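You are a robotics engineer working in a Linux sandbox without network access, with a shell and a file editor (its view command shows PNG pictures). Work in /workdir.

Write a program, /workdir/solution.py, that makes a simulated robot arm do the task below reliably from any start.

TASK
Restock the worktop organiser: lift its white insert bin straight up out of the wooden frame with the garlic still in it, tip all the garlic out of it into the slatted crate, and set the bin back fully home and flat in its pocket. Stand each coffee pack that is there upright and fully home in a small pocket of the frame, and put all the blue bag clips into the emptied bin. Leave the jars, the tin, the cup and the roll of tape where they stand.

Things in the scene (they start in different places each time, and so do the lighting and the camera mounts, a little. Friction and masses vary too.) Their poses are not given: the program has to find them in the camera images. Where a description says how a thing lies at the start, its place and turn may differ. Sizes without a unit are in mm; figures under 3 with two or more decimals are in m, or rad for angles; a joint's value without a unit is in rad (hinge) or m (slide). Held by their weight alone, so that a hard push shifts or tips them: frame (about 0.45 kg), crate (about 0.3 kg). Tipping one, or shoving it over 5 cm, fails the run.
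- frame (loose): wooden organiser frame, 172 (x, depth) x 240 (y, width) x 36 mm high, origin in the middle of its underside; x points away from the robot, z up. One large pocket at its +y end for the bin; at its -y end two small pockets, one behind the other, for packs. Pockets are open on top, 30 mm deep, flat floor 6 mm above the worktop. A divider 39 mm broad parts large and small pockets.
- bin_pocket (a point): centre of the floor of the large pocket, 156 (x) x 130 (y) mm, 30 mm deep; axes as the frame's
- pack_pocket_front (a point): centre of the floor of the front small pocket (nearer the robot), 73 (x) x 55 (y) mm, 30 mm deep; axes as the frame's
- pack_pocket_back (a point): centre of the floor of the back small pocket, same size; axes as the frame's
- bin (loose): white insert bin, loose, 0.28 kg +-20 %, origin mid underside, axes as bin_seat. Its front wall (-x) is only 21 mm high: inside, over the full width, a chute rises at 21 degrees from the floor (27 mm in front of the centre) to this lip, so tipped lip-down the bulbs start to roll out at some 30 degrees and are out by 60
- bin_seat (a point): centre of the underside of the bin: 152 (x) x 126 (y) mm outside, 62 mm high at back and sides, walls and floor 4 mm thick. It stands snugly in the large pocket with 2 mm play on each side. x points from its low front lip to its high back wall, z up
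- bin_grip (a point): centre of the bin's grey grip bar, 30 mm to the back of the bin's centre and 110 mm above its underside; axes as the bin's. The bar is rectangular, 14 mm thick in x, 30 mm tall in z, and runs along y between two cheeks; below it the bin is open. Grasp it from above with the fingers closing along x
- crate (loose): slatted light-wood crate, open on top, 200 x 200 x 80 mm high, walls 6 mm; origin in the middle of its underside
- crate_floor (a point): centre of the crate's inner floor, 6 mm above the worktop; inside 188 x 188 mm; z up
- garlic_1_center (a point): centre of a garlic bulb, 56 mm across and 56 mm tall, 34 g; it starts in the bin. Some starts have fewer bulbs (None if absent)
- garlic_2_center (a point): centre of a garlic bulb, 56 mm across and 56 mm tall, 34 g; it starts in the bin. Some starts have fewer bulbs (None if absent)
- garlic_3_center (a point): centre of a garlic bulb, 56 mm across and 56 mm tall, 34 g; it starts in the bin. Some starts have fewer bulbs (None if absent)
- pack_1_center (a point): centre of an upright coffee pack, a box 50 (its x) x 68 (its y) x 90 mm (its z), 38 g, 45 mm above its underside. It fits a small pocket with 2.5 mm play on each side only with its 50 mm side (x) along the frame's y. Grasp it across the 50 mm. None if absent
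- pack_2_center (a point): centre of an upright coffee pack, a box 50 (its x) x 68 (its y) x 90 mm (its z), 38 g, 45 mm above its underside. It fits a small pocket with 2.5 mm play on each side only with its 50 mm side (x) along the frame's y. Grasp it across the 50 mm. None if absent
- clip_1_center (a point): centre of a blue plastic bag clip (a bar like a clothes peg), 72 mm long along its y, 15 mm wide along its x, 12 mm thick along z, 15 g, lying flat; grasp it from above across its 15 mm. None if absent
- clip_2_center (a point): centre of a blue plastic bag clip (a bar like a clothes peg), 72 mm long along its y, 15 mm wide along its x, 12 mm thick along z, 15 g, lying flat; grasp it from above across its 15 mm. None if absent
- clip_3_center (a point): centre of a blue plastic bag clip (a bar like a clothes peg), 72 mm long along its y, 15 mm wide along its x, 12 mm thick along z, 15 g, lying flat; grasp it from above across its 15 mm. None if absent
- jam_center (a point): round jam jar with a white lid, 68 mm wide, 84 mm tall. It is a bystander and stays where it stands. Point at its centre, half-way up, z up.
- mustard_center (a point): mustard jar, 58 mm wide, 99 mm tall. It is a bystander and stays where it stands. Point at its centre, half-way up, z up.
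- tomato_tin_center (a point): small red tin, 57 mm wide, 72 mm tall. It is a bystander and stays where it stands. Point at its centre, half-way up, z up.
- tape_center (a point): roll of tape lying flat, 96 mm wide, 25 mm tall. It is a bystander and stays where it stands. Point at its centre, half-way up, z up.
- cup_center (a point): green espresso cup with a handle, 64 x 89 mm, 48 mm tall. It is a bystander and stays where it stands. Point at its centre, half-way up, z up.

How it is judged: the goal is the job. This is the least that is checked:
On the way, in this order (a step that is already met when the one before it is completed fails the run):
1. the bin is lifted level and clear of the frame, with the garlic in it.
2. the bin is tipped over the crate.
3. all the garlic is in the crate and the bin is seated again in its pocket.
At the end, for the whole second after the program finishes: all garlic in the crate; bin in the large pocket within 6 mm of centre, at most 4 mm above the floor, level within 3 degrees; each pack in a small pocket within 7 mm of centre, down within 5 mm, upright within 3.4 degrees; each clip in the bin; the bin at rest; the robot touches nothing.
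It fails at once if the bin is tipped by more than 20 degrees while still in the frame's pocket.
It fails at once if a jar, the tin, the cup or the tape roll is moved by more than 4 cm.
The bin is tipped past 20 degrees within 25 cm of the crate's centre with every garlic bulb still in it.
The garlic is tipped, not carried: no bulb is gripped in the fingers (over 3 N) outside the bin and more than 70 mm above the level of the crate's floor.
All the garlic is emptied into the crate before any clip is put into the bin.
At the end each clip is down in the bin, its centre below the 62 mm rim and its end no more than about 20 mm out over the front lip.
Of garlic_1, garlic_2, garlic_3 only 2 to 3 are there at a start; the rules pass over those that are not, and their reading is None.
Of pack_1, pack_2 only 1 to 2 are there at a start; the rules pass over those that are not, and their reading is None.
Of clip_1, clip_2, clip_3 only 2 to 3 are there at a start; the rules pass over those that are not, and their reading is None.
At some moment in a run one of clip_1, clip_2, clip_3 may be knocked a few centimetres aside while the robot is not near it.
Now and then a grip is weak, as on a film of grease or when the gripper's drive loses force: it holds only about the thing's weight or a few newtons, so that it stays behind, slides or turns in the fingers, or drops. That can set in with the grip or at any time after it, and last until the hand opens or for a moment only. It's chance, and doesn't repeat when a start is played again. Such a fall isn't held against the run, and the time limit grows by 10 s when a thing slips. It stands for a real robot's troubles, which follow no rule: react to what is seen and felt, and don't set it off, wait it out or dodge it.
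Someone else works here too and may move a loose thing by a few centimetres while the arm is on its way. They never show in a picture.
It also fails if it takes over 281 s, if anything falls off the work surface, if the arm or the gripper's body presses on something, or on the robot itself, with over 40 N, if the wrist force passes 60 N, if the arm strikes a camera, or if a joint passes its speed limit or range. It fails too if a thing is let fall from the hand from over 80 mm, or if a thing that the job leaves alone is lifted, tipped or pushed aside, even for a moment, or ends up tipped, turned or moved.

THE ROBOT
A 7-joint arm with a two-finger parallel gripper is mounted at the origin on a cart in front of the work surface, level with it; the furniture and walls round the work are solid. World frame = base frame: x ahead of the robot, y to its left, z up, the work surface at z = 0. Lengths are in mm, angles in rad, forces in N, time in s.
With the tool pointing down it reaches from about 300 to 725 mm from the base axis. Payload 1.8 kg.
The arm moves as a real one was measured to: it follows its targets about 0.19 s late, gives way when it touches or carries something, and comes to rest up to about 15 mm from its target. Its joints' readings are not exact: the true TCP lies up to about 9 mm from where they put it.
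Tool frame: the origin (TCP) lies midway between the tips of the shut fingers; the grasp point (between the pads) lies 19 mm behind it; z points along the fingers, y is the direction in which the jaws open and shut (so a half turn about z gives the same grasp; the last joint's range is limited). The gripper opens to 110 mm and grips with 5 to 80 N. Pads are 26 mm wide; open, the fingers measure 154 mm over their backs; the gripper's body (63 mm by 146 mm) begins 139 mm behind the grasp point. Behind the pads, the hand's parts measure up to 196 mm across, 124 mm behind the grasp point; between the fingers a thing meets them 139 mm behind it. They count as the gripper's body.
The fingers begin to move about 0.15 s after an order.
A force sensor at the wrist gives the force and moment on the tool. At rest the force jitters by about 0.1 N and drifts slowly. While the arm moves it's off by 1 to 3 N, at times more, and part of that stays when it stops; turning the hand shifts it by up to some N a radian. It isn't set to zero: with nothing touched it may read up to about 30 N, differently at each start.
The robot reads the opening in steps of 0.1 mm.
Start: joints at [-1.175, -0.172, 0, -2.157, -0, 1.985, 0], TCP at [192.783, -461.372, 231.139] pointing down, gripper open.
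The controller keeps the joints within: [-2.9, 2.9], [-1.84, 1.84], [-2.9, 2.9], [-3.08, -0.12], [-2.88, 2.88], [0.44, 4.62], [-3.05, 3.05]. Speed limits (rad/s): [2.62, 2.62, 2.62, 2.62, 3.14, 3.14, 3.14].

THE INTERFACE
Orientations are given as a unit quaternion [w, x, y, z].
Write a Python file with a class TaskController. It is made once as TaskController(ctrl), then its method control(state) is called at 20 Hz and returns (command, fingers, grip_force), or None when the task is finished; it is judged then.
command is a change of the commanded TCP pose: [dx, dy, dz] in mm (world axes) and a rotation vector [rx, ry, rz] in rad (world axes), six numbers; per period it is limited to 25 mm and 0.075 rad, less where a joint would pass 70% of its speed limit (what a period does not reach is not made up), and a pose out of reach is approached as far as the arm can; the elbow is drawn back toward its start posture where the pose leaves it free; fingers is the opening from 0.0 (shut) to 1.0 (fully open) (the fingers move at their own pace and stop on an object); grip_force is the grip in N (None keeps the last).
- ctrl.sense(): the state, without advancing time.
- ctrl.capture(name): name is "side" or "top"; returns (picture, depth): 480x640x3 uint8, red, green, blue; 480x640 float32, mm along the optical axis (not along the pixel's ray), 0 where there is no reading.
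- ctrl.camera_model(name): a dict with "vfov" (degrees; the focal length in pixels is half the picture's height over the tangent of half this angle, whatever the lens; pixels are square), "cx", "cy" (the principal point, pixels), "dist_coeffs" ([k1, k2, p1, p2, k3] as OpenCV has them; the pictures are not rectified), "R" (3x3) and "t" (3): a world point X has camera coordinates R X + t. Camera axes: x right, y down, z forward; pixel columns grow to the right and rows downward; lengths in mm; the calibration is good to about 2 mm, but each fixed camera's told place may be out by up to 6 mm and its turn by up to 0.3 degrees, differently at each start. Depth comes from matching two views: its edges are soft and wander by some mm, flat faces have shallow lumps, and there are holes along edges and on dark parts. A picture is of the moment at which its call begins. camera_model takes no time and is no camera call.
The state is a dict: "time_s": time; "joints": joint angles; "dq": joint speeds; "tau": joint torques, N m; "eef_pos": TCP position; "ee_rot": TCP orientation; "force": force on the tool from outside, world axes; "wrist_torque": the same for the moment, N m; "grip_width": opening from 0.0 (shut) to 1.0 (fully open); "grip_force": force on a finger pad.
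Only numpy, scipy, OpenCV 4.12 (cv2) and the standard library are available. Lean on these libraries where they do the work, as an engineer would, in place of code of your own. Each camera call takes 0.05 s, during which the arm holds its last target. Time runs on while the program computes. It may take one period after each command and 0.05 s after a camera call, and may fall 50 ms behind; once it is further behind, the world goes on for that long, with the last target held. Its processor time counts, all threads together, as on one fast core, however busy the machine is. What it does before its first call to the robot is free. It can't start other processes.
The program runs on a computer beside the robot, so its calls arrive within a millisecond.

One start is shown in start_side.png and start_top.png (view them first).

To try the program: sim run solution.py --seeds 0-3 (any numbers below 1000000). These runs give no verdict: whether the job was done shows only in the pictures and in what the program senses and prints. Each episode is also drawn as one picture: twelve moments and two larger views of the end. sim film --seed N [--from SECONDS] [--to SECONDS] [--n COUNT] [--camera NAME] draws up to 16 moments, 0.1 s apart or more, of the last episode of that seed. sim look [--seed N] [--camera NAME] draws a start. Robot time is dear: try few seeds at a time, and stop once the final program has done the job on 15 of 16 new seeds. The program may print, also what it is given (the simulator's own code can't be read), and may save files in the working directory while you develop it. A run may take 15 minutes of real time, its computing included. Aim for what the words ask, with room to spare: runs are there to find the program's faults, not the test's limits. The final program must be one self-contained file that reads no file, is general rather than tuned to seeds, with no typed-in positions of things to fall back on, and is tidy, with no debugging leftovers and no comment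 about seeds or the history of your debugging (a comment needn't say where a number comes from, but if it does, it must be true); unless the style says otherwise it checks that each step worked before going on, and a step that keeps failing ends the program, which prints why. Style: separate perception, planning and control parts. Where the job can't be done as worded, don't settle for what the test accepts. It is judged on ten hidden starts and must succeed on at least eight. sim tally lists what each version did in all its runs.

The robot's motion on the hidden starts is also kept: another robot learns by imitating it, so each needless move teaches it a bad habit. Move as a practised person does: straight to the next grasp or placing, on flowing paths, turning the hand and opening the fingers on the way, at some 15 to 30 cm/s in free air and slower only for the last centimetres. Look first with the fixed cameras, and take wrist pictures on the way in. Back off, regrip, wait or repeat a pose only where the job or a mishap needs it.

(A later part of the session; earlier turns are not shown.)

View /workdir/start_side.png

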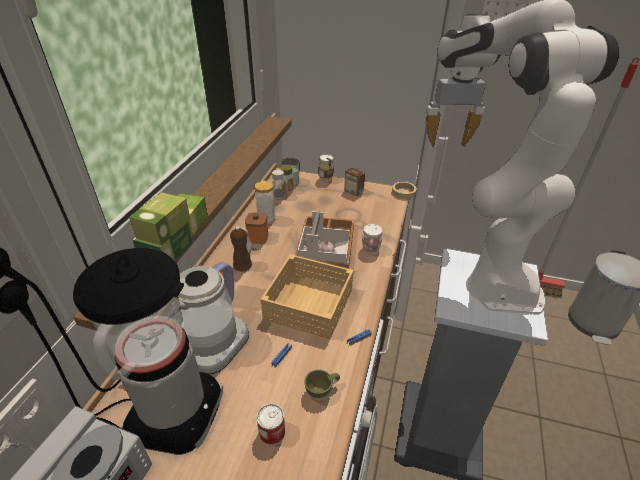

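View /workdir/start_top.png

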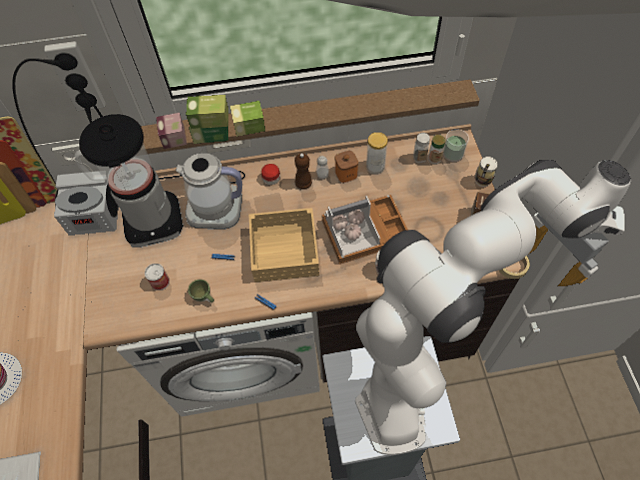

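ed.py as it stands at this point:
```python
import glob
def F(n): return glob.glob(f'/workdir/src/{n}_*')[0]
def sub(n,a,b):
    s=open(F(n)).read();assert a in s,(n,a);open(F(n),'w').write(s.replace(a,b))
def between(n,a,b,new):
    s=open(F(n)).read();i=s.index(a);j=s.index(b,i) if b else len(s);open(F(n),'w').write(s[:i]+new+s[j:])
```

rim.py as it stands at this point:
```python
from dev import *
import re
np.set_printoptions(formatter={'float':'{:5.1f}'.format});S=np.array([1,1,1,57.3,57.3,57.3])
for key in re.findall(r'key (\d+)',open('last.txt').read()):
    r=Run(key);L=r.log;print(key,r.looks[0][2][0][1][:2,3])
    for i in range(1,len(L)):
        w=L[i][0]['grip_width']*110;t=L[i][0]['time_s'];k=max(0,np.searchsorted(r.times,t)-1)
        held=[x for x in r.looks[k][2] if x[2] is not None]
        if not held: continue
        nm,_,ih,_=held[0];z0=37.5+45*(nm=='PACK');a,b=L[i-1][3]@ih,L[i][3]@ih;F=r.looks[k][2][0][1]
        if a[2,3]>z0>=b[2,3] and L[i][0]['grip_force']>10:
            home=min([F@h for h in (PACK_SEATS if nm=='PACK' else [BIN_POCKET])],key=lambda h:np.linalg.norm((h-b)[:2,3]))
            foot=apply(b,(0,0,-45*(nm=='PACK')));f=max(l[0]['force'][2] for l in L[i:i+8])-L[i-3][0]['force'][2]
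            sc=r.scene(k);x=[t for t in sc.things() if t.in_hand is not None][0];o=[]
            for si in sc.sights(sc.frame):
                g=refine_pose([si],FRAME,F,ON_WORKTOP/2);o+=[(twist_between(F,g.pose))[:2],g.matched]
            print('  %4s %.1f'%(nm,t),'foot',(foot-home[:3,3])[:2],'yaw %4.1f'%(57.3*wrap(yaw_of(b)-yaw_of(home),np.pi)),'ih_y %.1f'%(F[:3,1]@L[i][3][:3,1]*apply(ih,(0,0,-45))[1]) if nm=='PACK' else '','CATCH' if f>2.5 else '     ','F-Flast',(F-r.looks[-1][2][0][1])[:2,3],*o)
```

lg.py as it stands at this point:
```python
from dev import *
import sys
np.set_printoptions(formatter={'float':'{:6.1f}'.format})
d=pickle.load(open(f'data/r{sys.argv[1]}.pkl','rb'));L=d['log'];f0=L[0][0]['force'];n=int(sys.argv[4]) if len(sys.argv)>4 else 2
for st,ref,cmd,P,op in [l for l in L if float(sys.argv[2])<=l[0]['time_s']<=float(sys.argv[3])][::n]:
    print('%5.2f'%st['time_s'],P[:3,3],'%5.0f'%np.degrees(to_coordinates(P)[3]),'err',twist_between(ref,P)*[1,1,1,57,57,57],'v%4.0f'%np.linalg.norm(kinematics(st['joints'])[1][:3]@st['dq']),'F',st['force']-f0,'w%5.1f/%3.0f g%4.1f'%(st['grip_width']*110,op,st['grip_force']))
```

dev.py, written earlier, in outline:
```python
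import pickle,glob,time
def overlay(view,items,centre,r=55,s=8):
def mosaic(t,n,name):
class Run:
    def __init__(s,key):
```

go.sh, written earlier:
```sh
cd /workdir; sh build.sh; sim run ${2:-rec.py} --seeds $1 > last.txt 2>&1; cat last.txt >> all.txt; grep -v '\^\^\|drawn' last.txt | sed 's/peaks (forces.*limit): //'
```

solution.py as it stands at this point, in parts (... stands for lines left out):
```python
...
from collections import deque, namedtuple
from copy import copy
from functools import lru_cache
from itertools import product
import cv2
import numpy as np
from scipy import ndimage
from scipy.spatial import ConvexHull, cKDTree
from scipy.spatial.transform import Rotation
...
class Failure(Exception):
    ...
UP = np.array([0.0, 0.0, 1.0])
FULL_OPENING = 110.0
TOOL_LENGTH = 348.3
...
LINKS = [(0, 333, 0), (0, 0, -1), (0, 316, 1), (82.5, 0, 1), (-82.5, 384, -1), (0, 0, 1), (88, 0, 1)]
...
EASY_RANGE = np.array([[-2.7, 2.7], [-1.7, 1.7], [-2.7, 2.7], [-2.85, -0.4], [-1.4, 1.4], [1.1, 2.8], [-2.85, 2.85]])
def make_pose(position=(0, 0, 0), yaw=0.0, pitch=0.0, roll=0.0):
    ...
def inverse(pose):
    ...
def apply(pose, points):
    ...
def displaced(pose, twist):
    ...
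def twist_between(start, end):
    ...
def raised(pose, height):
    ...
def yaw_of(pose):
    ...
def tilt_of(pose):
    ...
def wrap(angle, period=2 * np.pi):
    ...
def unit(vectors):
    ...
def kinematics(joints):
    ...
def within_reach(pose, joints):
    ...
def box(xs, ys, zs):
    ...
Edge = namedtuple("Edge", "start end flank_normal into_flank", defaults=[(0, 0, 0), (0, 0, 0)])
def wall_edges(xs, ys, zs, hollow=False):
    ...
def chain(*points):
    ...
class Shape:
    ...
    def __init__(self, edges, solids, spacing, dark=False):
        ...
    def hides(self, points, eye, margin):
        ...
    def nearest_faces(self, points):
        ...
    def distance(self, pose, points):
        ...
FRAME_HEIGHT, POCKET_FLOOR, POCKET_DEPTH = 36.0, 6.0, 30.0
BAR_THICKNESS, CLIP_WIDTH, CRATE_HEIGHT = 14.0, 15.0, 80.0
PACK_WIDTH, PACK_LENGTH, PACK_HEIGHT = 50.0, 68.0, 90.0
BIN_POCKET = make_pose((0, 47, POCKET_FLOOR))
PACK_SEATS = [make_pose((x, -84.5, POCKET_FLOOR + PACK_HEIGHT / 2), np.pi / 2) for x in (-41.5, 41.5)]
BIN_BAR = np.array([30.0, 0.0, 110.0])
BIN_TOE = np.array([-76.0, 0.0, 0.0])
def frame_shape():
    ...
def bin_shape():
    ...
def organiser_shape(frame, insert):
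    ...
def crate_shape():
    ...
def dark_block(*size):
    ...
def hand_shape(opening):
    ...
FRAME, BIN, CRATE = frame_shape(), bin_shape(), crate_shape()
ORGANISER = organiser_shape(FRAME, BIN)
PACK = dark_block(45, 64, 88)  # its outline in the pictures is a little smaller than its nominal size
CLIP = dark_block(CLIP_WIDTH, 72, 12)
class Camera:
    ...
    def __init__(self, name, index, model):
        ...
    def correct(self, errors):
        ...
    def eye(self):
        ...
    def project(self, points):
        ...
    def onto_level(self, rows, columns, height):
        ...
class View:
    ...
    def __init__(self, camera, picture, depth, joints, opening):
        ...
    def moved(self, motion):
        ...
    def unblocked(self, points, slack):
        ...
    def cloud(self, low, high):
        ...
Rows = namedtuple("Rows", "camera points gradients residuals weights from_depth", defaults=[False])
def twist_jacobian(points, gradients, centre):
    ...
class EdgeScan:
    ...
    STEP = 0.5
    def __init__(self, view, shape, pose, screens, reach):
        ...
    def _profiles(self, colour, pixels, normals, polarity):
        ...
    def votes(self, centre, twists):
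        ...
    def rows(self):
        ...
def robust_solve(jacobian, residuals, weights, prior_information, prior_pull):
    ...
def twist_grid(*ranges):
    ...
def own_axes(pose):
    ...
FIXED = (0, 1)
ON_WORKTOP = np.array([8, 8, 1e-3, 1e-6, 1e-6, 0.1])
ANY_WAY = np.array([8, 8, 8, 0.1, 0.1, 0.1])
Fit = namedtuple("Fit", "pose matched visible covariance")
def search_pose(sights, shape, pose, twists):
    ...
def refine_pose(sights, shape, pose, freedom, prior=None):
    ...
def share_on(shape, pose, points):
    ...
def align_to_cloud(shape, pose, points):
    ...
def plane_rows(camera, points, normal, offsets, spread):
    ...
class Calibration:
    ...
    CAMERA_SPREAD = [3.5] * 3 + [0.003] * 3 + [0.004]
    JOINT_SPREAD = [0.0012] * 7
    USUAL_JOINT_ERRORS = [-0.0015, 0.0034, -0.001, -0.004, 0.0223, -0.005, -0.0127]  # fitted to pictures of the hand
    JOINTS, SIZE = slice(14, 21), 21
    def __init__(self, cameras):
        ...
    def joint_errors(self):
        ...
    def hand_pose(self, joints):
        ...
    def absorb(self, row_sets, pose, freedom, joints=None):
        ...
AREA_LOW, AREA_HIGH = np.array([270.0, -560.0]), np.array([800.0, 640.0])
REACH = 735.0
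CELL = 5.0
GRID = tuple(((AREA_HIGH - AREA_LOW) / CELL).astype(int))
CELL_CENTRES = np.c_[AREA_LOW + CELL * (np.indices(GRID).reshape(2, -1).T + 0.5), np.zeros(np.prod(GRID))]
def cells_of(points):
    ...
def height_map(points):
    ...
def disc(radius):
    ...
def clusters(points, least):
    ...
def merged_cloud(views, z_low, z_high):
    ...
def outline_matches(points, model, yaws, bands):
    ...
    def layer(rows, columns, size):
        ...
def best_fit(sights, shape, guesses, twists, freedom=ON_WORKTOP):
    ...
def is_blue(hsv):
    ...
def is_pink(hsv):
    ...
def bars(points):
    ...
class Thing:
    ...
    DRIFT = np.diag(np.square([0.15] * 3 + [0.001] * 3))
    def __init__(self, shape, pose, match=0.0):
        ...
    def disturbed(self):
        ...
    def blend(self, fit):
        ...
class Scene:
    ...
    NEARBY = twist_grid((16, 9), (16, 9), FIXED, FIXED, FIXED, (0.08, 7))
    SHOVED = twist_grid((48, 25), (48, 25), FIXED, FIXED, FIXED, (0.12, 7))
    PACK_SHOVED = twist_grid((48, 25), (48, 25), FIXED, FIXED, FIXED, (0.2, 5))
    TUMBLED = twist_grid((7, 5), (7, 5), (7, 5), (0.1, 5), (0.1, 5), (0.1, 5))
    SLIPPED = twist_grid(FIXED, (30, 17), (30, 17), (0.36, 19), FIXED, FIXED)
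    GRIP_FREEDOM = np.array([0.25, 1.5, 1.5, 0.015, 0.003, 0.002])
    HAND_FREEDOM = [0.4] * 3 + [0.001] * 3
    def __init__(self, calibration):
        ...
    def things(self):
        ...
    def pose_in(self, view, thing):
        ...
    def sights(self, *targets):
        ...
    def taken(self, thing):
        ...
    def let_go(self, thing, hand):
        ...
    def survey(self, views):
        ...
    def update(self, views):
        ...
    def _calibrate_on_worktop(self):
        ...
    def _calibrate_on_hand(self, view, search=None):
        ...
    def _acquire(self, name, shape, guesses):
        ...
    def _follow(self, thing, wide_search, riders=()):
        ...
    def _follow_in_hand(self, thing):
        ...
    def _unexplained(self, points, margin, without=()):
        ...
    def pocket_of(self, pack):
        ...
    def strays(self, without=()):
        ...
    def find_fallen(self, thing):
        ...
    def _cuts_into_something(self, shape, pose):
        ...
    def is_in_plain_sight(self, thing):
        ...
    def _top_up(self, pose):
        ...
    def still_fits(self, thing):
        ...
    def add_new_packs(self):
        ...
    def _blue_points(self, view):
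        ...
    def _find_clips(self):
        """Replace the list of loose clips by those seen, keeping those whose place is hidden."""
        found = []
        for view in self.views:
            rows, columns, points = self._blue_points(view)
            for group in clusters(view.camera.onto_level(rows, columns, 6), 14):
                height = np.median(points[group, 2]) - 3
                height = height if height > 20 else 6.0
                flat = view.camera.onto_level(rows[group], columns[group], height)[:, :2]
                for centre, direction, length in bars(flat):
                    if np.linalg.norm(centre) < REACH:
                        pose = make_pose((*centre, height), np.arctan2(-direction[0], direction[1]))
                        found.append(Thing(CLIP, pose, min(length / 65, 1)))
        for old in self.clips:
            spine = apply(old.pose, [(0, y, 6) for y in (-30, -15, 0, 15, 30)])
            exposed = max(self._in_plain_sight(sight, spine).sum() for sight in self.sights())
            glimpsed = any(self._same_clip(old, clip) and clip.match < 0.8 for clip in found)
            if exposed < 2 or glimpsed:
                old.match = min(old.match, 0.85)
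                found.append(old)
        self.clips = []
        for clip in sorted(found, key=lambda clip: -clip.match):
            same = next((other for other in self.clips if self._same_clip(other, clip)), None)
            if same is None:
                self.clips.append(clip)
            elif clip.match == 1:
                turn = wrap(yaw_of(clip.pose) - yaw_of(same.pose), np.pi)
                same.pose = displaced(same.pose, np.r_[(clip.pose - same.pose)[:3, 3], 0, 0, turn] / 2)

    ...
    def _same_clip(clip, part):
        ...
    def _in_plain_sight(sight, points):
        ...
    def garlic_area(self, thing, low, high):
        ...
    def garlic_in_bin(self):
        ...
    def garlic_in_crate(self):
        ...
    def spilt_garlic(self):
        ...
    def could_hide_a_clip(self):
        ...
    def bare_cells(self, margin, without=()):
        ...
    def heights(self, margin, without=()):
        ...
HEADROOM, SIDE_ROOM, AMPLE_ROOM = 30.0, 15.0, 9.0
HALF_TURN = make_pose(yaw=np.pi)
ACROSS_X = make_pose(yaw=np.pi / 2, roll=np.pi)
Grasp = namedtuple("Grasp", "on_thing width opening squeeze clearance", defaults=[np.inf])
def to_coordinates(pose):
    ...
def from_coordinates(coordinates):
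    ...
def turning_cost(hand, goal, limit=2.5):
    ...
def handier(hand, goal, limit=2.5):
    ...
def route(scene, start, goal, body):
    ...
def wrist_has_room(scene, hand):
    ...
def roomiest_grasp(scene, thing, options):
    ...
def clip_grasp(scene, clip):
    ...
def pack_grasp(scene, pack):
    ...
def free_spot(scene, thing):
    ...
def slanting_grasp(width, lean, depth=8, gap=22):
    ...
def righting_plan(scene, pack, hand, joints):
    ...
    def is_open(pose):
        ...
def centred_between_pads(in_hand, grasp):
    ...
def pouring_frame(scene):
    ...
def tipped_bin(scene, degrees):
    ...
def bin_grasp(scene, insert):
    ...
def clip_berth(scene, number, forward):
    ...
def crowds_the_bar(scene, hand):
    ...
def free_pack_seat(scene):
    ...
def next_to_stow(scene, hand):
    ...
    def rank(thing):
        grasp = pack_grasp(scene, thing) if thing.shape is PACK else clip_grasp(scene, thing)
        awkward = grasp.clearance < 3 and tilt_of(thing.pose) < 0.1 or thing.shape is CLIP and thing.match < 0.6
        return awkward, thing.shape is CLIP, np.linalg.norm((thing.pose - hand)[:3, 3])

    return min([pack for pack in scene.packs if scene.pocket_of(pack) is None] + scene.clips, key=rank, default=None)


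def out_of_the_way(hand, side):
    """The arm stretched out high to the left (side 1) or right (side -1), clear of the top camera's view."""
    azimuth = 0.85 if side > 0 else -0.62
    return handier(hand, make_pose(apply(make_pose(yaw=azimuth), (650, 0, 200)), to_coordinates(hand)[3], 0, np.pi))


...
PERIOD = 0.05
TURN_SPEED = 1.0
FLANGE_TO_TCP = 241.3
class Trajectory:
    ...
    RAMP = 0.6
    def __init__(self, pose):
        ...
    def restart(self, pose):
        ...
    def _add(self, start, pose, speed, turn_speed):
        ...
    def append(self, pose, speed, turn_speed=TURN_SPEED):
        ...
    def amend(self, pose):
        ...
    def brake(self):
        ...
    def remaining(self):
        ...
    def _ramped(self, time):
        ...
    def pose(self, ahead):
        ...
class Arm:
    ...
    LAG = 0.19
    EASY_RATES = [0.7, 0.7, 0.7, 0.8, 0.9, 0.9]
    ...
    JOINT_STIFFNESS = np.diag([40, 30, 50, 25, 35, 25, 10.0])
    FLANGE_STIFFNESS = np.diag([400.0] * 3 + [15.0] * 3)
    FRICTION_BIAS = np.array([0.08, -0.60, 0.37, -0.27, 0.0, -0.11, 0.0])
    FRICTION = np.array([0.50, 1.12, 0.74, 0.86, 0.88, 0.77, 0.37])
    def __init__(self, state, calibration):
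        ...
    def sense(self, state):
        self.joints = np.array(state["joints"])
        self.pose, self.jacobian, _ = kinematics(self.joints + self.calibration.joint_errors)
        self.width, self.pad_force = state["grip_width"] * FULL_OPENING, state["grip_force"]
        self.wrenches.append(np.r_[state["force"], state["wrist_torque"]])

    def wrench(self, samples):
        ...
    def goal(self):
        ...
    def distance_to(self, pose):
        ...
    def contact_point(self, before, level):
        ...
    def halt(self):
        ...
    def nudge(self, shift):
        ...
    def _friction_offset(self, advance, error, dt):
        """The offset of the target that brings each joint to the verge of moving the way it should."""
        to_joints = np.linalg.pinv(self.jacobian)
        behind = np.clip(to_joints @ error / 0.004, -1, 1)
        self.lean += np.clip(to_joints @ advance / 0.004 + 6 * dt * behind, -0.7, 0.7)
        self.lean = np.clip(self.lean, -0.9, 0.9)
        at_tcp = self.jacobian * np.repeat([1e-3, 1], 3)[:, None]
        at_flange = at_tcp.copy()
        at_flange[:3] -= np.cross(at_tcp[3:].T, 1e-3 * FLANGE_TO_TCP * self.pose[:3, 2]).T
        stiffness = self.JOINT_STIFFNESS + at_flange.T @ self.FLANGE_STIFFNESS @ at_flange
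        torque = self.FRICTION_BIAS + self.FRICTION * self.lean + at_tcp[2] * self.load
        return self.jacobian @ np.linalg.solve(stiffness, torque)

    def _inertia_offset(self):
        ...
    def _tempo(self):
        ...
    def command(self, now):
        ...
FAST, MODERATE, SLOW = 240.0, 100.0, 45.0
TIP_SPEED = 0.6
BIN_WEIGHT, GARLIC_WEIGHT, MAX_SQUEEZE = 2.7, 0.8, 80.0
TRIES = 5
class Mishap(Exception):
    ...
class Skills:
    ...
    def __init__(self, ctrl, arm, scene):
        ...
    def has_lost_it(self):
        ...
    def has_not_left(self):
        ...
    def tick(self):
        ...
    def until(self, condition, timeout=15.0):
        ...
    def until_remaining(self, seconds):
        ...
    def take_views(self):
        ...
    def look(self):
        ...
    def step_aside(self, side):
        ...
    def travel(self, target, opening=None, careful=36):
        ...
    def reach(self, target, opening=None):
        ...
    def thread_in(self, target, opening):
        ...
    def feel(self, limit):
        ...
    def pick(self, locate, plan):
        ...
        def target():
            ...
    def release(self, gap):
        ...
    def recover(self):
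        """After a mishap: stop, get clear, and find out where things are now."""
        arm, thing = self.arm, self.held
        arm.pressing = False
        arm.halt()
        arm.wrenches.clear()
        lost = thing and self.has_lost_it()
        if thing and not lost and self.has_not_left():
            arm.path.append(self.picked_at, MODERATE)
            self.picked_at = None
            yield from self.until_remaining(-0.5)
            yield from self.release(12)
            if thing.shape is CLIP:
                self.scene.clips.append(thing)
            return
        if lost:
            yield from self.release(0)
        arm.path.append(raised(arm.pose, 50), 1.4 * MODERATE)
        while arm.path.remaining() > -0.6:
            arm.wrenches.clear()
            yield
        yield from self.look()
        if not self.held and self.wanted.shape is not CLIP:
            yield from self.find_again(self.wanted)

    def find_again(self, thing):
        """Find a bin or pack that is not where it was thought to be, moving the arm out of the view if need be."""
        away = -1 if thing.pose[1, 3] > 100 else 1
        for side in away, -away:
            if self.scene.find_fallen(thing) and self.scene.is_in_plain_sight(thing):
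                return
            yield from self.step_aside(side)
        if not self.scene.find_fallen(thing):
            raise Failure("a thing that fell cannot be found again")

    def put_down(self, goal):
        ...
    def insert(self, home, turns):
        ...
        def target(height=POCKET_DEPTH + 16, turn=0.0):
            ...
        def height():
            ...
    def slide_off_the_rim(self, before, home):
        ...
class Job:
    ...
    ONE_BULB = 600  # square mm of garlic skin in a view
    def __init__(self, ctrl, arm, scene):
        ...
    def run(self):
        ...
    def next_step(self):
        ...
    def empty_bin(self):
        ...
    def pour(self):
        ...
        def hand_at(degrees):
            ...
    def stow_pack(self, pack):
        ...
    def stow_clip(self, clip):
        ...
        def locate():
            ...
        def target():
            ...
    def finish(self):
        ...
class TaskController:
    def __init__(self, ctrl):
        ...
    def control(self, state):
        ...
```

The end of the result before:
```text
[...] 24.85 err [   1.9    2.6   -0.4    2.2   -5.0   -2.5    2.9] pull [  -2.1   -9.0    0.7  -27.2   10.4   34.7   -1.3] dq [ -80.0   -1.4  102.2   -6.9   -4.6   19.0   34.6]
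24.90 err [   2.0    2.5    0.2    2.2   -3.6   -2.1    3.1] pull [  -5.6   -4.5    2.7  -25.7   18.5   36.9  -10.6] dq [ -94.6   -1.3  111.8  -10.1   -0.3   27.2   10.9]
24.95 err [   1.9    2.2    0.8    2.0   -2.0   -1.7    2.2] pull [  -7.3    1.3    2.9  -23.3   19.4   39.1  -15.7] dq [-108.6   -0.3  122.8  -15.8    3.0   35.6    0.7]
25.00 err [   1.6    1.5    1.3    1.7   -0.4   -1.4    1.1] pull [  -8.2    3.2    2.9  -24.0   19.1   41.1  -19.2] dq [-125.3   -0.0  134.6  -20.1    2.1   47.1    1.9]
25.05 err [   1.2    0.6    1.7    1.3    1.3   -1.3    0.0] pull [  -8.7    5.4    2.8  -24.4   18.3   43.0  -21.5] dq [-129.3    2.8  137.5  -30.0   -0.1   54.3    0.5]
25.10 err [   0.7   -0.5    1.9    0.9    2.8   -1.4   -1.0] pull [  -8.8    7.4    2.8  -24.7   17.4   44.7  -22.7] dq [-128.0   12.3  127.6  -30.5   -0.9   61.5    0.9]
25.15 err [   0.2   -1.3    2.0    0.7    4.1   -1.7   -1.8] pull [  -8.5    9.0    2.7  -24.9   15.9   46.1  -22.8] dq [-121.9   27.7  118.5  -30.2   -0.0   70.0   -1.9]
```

```bash
cd /workdir && python - <<'E'
from ed import *
sub(5,"""        self.lean += np.clip(to_joints @ advance / 0.004 + 6 * dt * behind, -0.7, 0.7)""","""        elbow_swing = dt * (self.speeds - to_joints @ self.jacobian @ self.speeds)
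        self.lean += np.clip((to_joints @ advance + elbow_swing) / 0.004 + 6 * dt * behind, -0.7, 0.7)""")
sub(5,"""        self.joints = np.array(state["joints"])""","""        self.joints, self.speeds = np.array(state["joints"]), np.array(state["dq"])""")
sub(3,"if exposed < 2 or glimpsed","if exposed < 3 or glimpsed")
sub(6,"""            yield from self.find_again(self.wanted)
""","""            yield from self.find_again(self.wanted)
        elif lost and sum(clip.match > 0.9 for clip in self.scene.clips) <= loose_clips:
            yield from self.step_aside(side_away_from(thing))
""")
sub(6,"""        lost = thing and self.has_lost_it()
""","""        lost, loose_clips = thing and self.has_lost_it(), len(self.scene.clips)
""")
sub(6,"away = -1 if thing.pose[1, 3] > 100 else 1","away = side_away_from(thing)")
sub(4,"def out_of_the_way",'''def side_away_from(thing):
    return -1 if thing.pose[1, 3] > 100 else 1


def out_of_the_way''')
sub(6,"sum(clip.match > 0.9 for clip in self.scene.clips) <= loose_clips","not any(clip.match > 0.9 and arm.distance_to(clip.pose) < 250 for clip in self.scene.clips)")
sub(6,"lost, loose_clips = thing and self.has_lost_it(), len(self.scene.clips)","lost = thing and self.has_lost_it()")
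E
rm data/r*; sh go.sh 53,55,56,59,60,61-63 | grep -v ' w[0-9]'; python rim.py
```

```text
seed 53: ran (67.14 s, 0.79 s of it while the program computed)
  {'wrist_N': 6.84, 'joint_speed': 0.54}; upsets: ['clip_3 knocked at 46.1 s']
  printed:
    Mishap at 38.9 s: the grip gave way
    Done: 2 pack(s) and 3 clips put away
    key 14848
seed 55: ran (58.73 s, 2.27 s of it while the program computed)
  {'wrist_N': 5.82, 'joint_speed': 0.51}; upsets: ['crate was moved 21 mm at 7.1 s']
  printed:
    DBG contact [-1.   0.1] [ 1.  -0.1  5.2] [593.  -67.  118.9]
    DBG contact [-1.7  0. ] [-0.7  0.4  3.3] [593.7 -67.5 118.5]
    Mishap at 41.7 s: the fingers met something on the way down
    Mishap at 45.5 s: the fingers met something on the way down
    Mishap at 49.4 s: the fingers met something on the way down
    Mishap at 53.2 s: the fingers met something on the way down
    Mishap at 57.2 s: the fingers met something on the way down
    Stopped: a step failed 5 times running: the fingers met something on the way down
    key 17009
seed 56: ran (62.11 s, 0.76 s of it while the program computed)
  {'wrist_N': 8.32, 'joint_speed': 0.52}
  printed:
    Done: 2 pack(s) and 3 clips put away
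    key 16950
seed 59: ran (67.99 s, 0.59 s of it while the program computed)
  {'wrist_N': 8.43, 'joint_speed': 0.51}; upsets: ['crate was moved 15 mm at 9.6 s', 'clip_3 knocked at 33.3 s']
  printed:
    Mishap at 53.6 s: it slipped out of the fingers
    DBG look around True False
    DBG look around True False
    Stopped: a clip or a pack that should be there cannot be found
    key 16640
seed 60: ran (55.13 s, 0.48 s of it while the program computed)
  {'wrist_N': 7.94, 'joint_speed': 0.55}
  printed:
    DBG contact [1.5 0.5] [-1.1 -0.2  6.9] [ 565.5 -251.2   93.8]
    Done: 1 pack(s) and 3 clips put away
    key 15402
seed 61: ran (55.08 s, 0.72 s of it while the program computed)
  {'wrist_N': 7.11, 'joint_speed': 0.5}; upsets: ['crate was moved 24 mm at 6.5 s', 'clip_3 knocked at 45.2 s']
  printed:
    Done: 2 pack(s) and 2 clips put away
    key 17710
seed 62: ran (59.56 s, 0.56 s of it while the program computed)
  {'wrist_N': 8.32, 'joint_speed': 0.55}; upsets: ['crate was moved 25 mm at 6.3 s', 'clip_3 knocked at 48.1 s']
  printed:
    Mishap at 20.1 s: the grip gave way
    Done: 1 pack(s) and 3 clips put away
    key 15562
seed 63: ran (46.7 s, 0.65 s of it while the program computed)
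  {'wrist_N': 9.23, 'joint_speed': 0.53}; upsets: ['crate was moved 30 mm at 7.0 s', 'clip_2 knocked at 35.2 s']
  printed:
    Done: 1 pack(s) and 2 clips put away
    key 16477
8 run
14848 [559.2 -174.9]
   BIN 13.3 foot [ -0.2  -0.6] yaw -0.1        F-Flast [ -0.0  -0.5] [  0.0   0.1] 56 [ -0.4  -0.3] 10
  PACK 22.4 foot [  0.5   0.9] yaw  0.1 ih_y 0.0       F-Flast [  0.1  -0.2] [  0.1   0.8] 128 [ -0.6  -0.5] 47
  PACK 34.3 foot [  0.1   1.2] yaw  0.0 ih_y 0.1       F-Flast [ -0.2  -0.2] [  0.5   0.2] 116 [ -2.6   0.6] 16
17009 [555.7 -110.5]
   BIN 14.5 foot [ -0.6  -0.9] yaw -0.1  CATCH F-Flast [ -0.6   0.1] [ -0.1   0.0] 96 [ -0.6   1.0] 61
16950 [548.6  81.9]
   BIN 14.6 foot [ -0.1   1.4] yaw  0.1        F-Flast [  0.1  -0.2] [ -0.1  -0.6] 131 [  0.0   0.7] 123
  PACK 22.8 foot [  0.2   0.8] yaw  0.0 ih_y 0.0       F-Flast [  0.0  -0.2] [  0.1  -0.2] 163 [ -0.4   0.2] 114
  PACK 32.2 foot [ -0.1  -0.4] yaw -0.1 ih_y 0.1       F-Flast [  0.1  -0.1] [  0.0  -0.2] 126 [ -1.0   0.4] 115
16640 [574.4 -212.1]
   BIN 13.8 foot [ -0.6  -0.4] yaw -0.1        F-Flast [ -0.0   0.1] [  0.1  -0.0] 159 [  1.3  -0.1] 13
  PACK 25.3 foot [  0.5   1.3] yaw  0.1 ih_y 0.2       F-Flast [ -0.0   0.0] [  0.1   0.2] 169 [  0.3  -0.0] 26
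15402 [588.0 -162.3]
   BIN 13.5 foot [ -0.5  -0.7] yaw -0.1        F-Flast [ -0.4  -0.0] [ -0.5   1.8] 65 [ -0.5  -0.5] 22
  PACK 24.6 foot [  0.5   1.3] yaw  0.1 ih_y 0.1 CATCH F-Flast [ -0.1   0.0] [  0.3  -0.1] 135 [ -1.6  -1.3] 28
17710 [540.2 -277.4]
   BIN 13.6 foot [  0.1  -0.3] yaw -0.1        F-Flast [ -0.4   0.3] [ -0.2   1.3] 110 [ -0.1   0.3] 19
  PACK 21.0 foot [  1.6   1.8] yaw  0.1 ih_y 0.0       F-Flast [ -0.2   0.4] [  0.0   0.1] 143 [ -1.1  -1.1] 13
  PACK 33.6 foot [  0.3   1.3] yaw  0.0 ih_y 0.0       F-Flast [  0.0   0.3] [  0.1   0.1] 151 [  0.1  -0.6] 2
15562 [557.4 -222.5]
   BIN 13.7 foot [ -0.6  -0.5] yaw -0.1        F-Flast [ -0.1   0.2] [  0.1   0.5] 113 [  0.9   0.2] 15
  PACK 26.3 foot [  0.5   1.4] yaw -0.1 ih_y 0.0 CATCH F-Flast [ -0.1   0.4] [ -0.1   0.4] 140 [  0.6  -0.5] 24
16477 [583.7 -111.5]
   BIN 13.8 foot [ -0.6  -0.7] yaw -0.1        F-Flast [ -0.0  -0.2] [ -0.0   0.9] 75 [  0.5  -0.2] 58
  PACK 23.9 foot [ -0.1   1.2] yaw  0.1 ih_y 0.1       F-Flast [ -0.1   0.0] [  0.0   0.7] 93 [ -0.6   0.3] 83
```

```bash
cd /workdir && grep -A22 'seed 59: ran' last.txt | cut -c1-120; python lg.py 16640 52.6 53.8 1 | cut -c1-30,80-; python lg.py 17009 39.5 41.8 3; python - <<'E'
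from dev import *
r=Run('17009');T=[]
for t in 41,43.5:
    sc=r.scene(np.searchsorted(r.times,t)-1);p=sc.packs[0];T+=[overlay(v,[(PACK,p.pose),(CRATE,sc.crate.pose)],p.pose[:3,3],50,5) for v in sc.views];print(apply(inverse(sc.crate.pose),apply(p.pose,box((-25,25),(-34,34),(45,)))))
r=Run('16640')
for k in range(len(r.times)):
  if r.times[k]>53.5:
    sc=r.scene(k);print(r.times[k],[(c.pose[:3,3],c.match) for c in sc.clips]);T+=[overlay(v,[],(520,120,0),83,3) for v in sc.views]
T=[cv2.resize(t,(500,500)) for t in T]
mosaic(T[:16],4,'a.png')
E
```

View /workdir/a.png

```text
seed 59: ran (67.99 s, 0.59 s of it while the program computed)
  peaks (forces smoothed over 0.04 s; joint_speed as a share of its limit): {'wrist_N': 8.43, 'joint_speed': 0.51}; upse
  printed:
      4.7 got bin w11.7 at [ 606.9 -165.9   92.8] frame [ 574.4 -211.9] rel [ 0.1 47.   6. ] m0.00
      14.7 put bin w11.7 at [ 607.1 -165.7   92.6] frame [ 574.6 -211.4] rel [ 0.2 46.8  5.8] m0.00
      19.9 got pack w47.8 at [379.5 370.8  58.7] frame [ 574.5 -211.5] rel [-224.   572.9   45. ] m0.91
      26.2 put pack w45.2 at [ 529.7 -293.1   70.8] frame [ 574.6 -211.5] rel [-41.5 -83.6  49. ] m0.91
      30.3 got clip w11.9 at [ 447.6 -357.5    2.9] frame [ 574.7 -211.4] rel [-120.8 -153.2    6. ] m0.99
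      34.4 put clip w11.9 at [ 550.2 -179.8   26.3] frame [ 574.7 -211.4] rel [-25.5  30.4  29.5] m0.99
      39.1 got clip w12.0 at [536.3 365.1   2.5] frame [ 574.6 -211.4] rel [-67.3 574.6   6. ] m1.00
      44.2 put clip w12.0 at [ 553.2 -144.8   25.7] frame [ 574.6 -211.5] rel [-25.3  65.6  29.2] m1.00
      49.2 got clip w12.0 at [461.5 451.4   2.5] frame [ 574.6 -211.5] rel [-146.9  657.1    6. ] m1.00
    Mishap at 53.6 s: it slipped out of the fingers
      53.7 put clip w6.6 at [ 553.  -162.    84.3] frame [ 574.6 -211.6] rel [-24.6  48.5  87.8] m1.00
    DBG look around True False
    DBG look around True False
    Stopped: a clip or a pack that should be there cannot be found
    key 16640
seed 60: ran (55.13 s, 0.48 s of it while the program computed)
  peaks (forces smoothed over 0.04 s; joint_speed as a share of its limit): {'wrist_N': 7.94, 'joint_speed': 0.55}
  printed:
      4.8 got bin w11.7 at [ 608.4 -109.6   92.8] frame [ 588.1 -162.1] rel [ 0.1 47.1  6. ] m0.00
      14.2 put bin w11.7 at [ 607.7 -109.    93.2] frame [ 587.8 -161.2] rel [-0.5 46.9  6.5] m0.00
52.62 [ 549.4 -151.6  159.9]  .0] v  75 F [  -1.6   -0.9    0.3] w 12.0/  0 g20.0
52.67 [ 549.9 -154.6  158.5]  .0] v  62 F [  -2.1   -0.6    0.4] w 12.0/  0 g20.0
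52.73 [ 550.1 -156.7  156.7]  .0] v  56 F [  -2.5   -0.6    0.7] w 12.0/  0 g20.0
52.77 [ 550.5 -158.4  154.2]  .0] v  63 F [  -2.0   -0.7    0.2] w 12.0/  0 g20.0
52.83 [ 551.0 -159.7  151.4]  .0] v  66 F [  -2.1   -0.5   -0.1] w 12.0/  0 g20.0
52.88 [ 551.7 -160.6  148.2]  .0] v  72 F [  -1.9   -0.6   -0.0] w 12.0/  0 g20.0
52.92 [ 552.3 -161.2  144.6]  .0] v  76 F [  -1.4   -0.2   -0.1] w 12.0/  0 g20.0
52.98 [ 552.8 -161.5  140.7]  .0] v  79 F [  -1.1   -0.4    0.2] w 12.0/  0 g20.0
53.02 [ 553.1 -161.7  136.8]  .0] v  82 F [  -1.0   -0.0    0.0] w 12.0/  0 g20.0
53.08 [ 553.3 -161.7  132.6]  .1] v  84 F [  -1.3   -0.3    0.0] w 12.0/  0 g20.0
53.12 [ 553.5 -161.8  128.5]  .1] v  83 F [  -1.6   -0.2   -0.2] w 12.0/  0 g20.0
53.17 [ 553.5 -161.8  124.4]  .1] v  84 F [  -1.9   -0.2   -0.7] w 12.0/  0 g20.0
53.23 [ 553.5 -161.9  120.3]  .1] v  83 F [  -1.8   -0.4    0.0] w 12.0/  0 g20.0
53.27 [ 553.5 -161.9  116.2]  .1] v  82 F [  -1.6   -0.1    0.2] w 12.0/  0 g20.0
53.33 [ 553.5 -161.9  112.1]  .1] v  83 F [  -1.5    0.1   -0.3] w 12.0/  0 g20.0
53.38 [ 553.4 -162.0  108.1]  .1] v  80 F [  -1.8   -0.1   -0.1] w 12.0/  0 g20.0
53.42 [ 553.3 -162.0  104.1]  .1] v  80 F [  -1.8    0.7   -0.0] w 12.0/  0 g20.0
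53.48 [ 553.3 -162.0  100.1]  .1] v  80 F [  -1.8    0.9   -0.4] w 12.0/  0 g20.0
53.52 [ 553.2 -162.0   96.2]  .1] v  78 F [  -1.9   -0.2   -0.1] w 14.0/  0 g 4.3
53.58 [ 553.1 -162.0   92.2]  .1] v  79 F [  -2.1   -0.4   -0.8] w 14.6/  0 g 1.4
53.62 [ 553.1 -162.0   88.3]  .1] v  79 F [  -1.7   -0.5   -0.4] w 14.6/  0 g 1.1
53.67 [ 553.0 -162.0   84.3]  .0] v  79 F [  -1.9   -0.0   -0.1] w  6.6/ 15 g60.8
53.73 [ 553.0 -161.9   80.3]  .0] v  79 F [  -1.5   -0.5   -0.9] w  3.4/ 15 g73.5
53.77 [ 552.9 -161.9   76.6]  .0] v  68 F [  -2.2   -0.1   -1.5] w  1.3/ 15 g 0.0
39.52 [ 456.5  311.8  119.4]    16 err [   0.7   -8.2    0.9   -0.1   -0.4   -0.4] v 170 F [  -1.3    1.3   -0.4] w 64.0/ 64 g 0.0
39.77 [ 450.1  341.9  117.8]    18 err [   0.5   -4.9    0.7   -0.0   -0.3   -0.1] v  77 F [  -0.8    1.1   -0.0] w 64.0/ 64 g 0.0
39.92 [ 448.8  349.8  116.3]    18 err [   0.8   -3.5    0.5   -0.0   -0.2   -0.1] v  41 F [  -0.4    0.7   -0.3] w 64.0/ 64 g 0.0
40.07 [ 448.2  353.2  115.1]    17 err [   0.9   -1.4    0.0    0.0   -0.1    0.5] v  11 F [  -0.8    1.0   -0.2] w 64.0/ 64 g 0.0
40.22 [ 448.3  353.2  114.6]    15 err [   1.5   -0.3   -0.4    0.0   -0.0    1.0] v   6 F [  -0.6    0.8    0.2] w 64.0/ 64 g 0.0
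40.37 [ 448.6  352.6  114.5]    12 err [   2.3    0.1   -0.5   -0.0   -0.1    1.1] v   3 F [  -0.3    0.8    0.2] w 64.0/ 64 g 0.0
40.52 [ 448.5  352.3  114.4]    11 err [   2.4    0.1   -0.6   -0.0   -0.1    0.6] v   4 F [  -0.6    0.6    0.1] w 64.0/ 64 g 0.0
40.67 [ 448.0  352.0  114.6]    11 err [   1.9   -0.1   -0.4   -0.1   -0.1    0.1] v   5 F [  -0.6    0.8   -0.0] w 64.0/ 64 g 0.0
40.82 [ 447.4  351.6  114.5]    10 err [   1.3   -0.6    0.0   -0.1   -0.0   -0.0] v  11 F [  -0.6    0.7    0.2] w 64.0/ 64 g 0.0
40.97 [ 446.7  351.0  112.8]    10 err [   0.6   -1.2    1.4   -0.1   -0.0   -0.1] v  19 F [  -0.4    0.9    0.4] w 64.0/ 64 g 0.0
41.12 [ 446.4  350.8  108.3]    10 err [   0.3   -1.4    3.1   -0.1   -0.1   -0.1] v  45 F [  -0.4    0.6    0.5] w 64.0/ 64 g 0.0
41.27 [ 446.4  350.9  100.1]    10 err [   0.3   -1.2    3.3   -0.0   -0.1   -0.1] v  61 F [  -0.6    1.3    0.2] w 64.0/ 64 g 0.0
41.42 [ 446.4  351.0   90.7]    10 err [   0.2   -1.1    2.6   -0.0   -0.0   -0.1] v  63 F [  -0.9    0.9    0.3] w 64.0/ 64 g 0.0
41.57 [ 446.4  351.1   81.5]    10 err [   0.2   -1.0    2.2   -0.0    0.0   -0.1] v  61 F [  -0.7    1.0    0.2] w 64.0/ 64 g 0.0
41.72 [ 446.5  351.5   73.3]    10 err [   0.0    0.0    0.0    0.0   -0.0    0.0] v  39 F [  -1.2    1.5    3.6] w 64.0/ 64 g 1.6
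[[  8.07 111.8   90.  ]
 [-59.93 111.73  90.  ]
 [  8.02 161.8   90.  ]
 [-59.98 161.73  90.  ]]
[[  8.25 112.05  89.6 ]
 [-59.75 111.58  89.6 ]
 [  7.9  162.05  89.6 ]
 [-60.1  161.58  89.6 ]]
55.725 []
58.125 []
59.125 []
59.925 []
60.475 []
61.275 []
64.575 []
65.575 []
66.375 []
```

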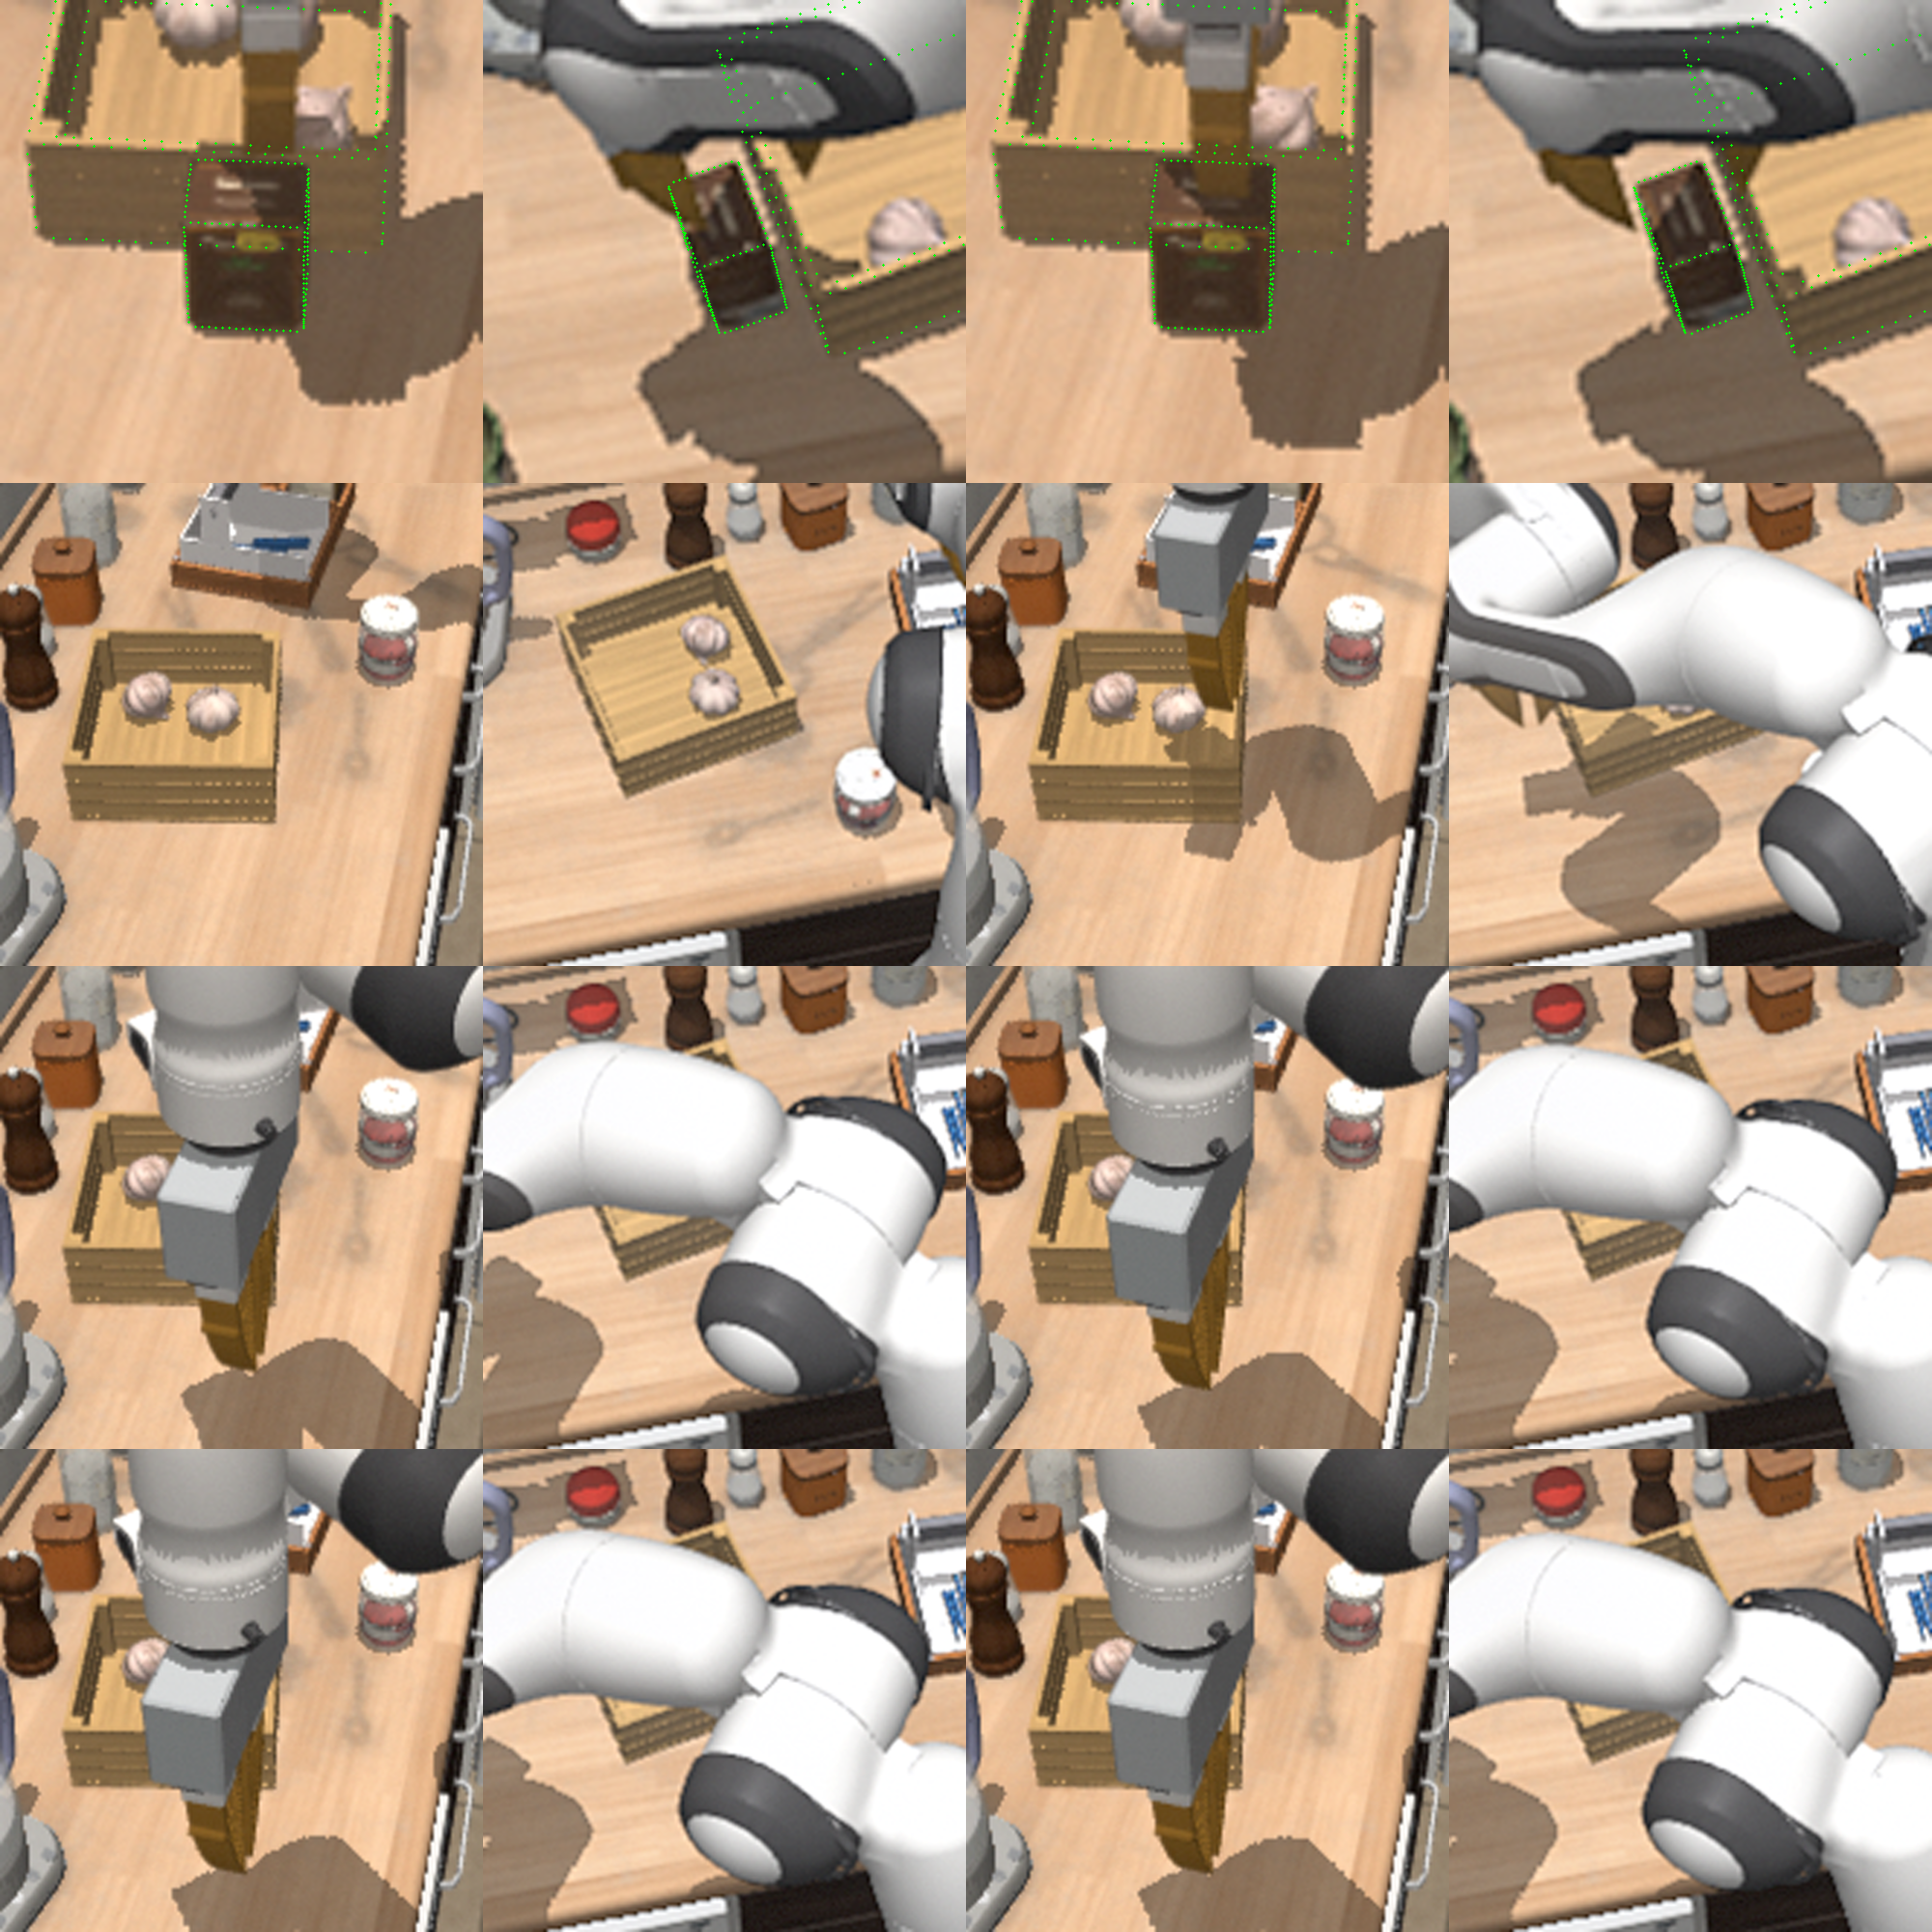

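```bash
cd /workdir && python lg.py 14848 38.5 39.7 1 | cut -c1-30,112-; echo; python lg.py 15562 19.8 20.9 1 | cut -c1-30,112-; echo; python lg.py 16640 19.9 26.3 1 | cut -c1-30,112- | awk '{k=$NF; if(k!=p)print; p=k}'
```

```text
38.51 [ 417.0 -361.5    2.7]  0] w 40.0/  0 g 0.0
38.56 [ 417.1 -361.8    2.8]  3] w 40.0/  0 g 0.0
38.61 [ 417.3 -362.0    3.0]  3] w 40.0/  0 g 0.0
38.66 [ 417.4 -362.1    3.0]  2] w 40.0/  0 g 0.0
38.71 [ 417.4 -362.2    3.1]  1] w 31.0/  0 g 0.0
38.76 [ 417.4 -362.2    3.1]  0] w 14.5/  0 g 1.0
38.81 [ 417.3 -362.3    3.0]  5] w 12.6/  0 g20.0
38.86 [ 417.3 -362.3    3.0]  4] w 12.6/  0 g20.0
38.91 [ 417.3 -362.3    3.0]  7] w 12.6/  0 g20.0
38.96 [ 417.3 -362.3    3.0]  1] w 13.0/  0 g 8.1
39.01 [ 417.3 -362.3    3.0]  3] w 14.5/  0 g 1.6
39.06 [ 417.3 -362.2    2.9]  1] w 14.6/  0 g 1.1
39.11 [ 417.4 -362.1    2.9]  1] w 14.7/  0 g 1.1
39.16 [ 417.6 -361.8    2.9]  1] w 14.7/  0 g 1.0
39.21 [ 417.9 -361.5    2.8]  1] w 14.7/  0 g 1.0
39.26 [ 418.0 -361.2    2.8]  1] w 14.7/  0 g 1.0
39.31 [ 418.2 -361.0    2.7]  3] w 14.7/  0 g 1.0
39.36 [ 418.2 -360.9    2.7]  3] w 14.7/  0 g 1.0
39.41 [ 418.2 -360.9    2.7]  1] w 14.7/  0 g 1.0
39.46 [ 418.2 -360.9    2.6]  0] w 14.7/  0 g 1.0
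39.51 [ 418.2 -360.9    2.6]  0] w 14.7/ 27 g 1.0
39.56 [ 418.1 -360.9    2.6]  0] w 14.7/ 27 g 1.0
39.61 [ 418.1 -360.9    2.5]  1] w 14.7/ 27 g 1.0
39.66 [ 418.0 -361.0    2.5]  1] w 14.7/ 27 g 1.0

19.82 [ 402.2  336.8   59.1]  5] w 74.0/  0 g 0.0
19.88 [ 402.3  336.8   59.1]  4] w 64.9/  0 g 0.0
19.93 [ 402.3  337.0   59.1]  3] w 48.2/  0 g16.9
19.98 [ 402.3  337.0   59.1]  6] w 47.8/  0 g25.0
20.02 [ 402.3  337.0   59.1]  0] w 47.8/  0 g25.0
20.07 [ 402.2  337.0   59.1]  0] w 47.8/  0 g25.0
20.12 [ 402.2  337.0   59.1]  2] w 48.6/  0 g13.6
20.18 [ 402.1  337.1   59.2]  2] w 49.1/  0 g 6.1
20.23 [ 402.2  337.2   59.4]  1] w 49.1/  0 g 5.5
20.27 [ 402.3  337.1   59.5]  1] w 49.1/  0 g 5.4
20.32 [ 402.4  336.9   59.4]  0] w 49.1/  0 g 5.4
20.38 [ 402.5  336.7   59.3]  2] w 49.1/  0 g 5.4
20.43 [ 402.5  336.5   59.2]  0] w 49.1/  0 g 5.4
20.48 [ 402.6  336.4   59.2]  4] w 49.1/  0 g 5.4
20.52 [ 402.6  336.3   59.2]  6] w 49.1/  0 g 5.4
20.57 [ 402.6  336.2   59.1]  6] w 49.1/  0 g 5.4
20.62 [ 402.6  336.2   59.1]  9] w 49.1/  0 g 5.4
20.68 [ 402.6  336.2   59.1]  8] w 49.1/ 62 g 5.4
20.73 [ 402.6  336.2   59.0]  8] w 49.1/ 62 g 5.4
20.77 [ 402.6  336.2   59.0]  9] w 49.1/ 62 g 5.4
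20.82 [ 402.6  336.2   59.0]  8] w 49.1/ 62 g 5.4
20.88 [ 402.6  336.2   59.0]  1] w 56.1/  0 g 0.0

19.93 [ 379.6  370.8   58.8]  3] w 47.8/  0 g25.0
21.23 [ 408.0  268.6  140.9]  8] w 48.6/  0 g13.6
21.27 [ 410.3  257.3  143.6]  4] w 49.2/  0 g 3.4
21.32 [ 412.5  246.1  146.2]  6] w 49.3/  0 g 2.6
21.38 [ 414.7  235.0  148.9]  2] w 45.2/  0 g80.0
```

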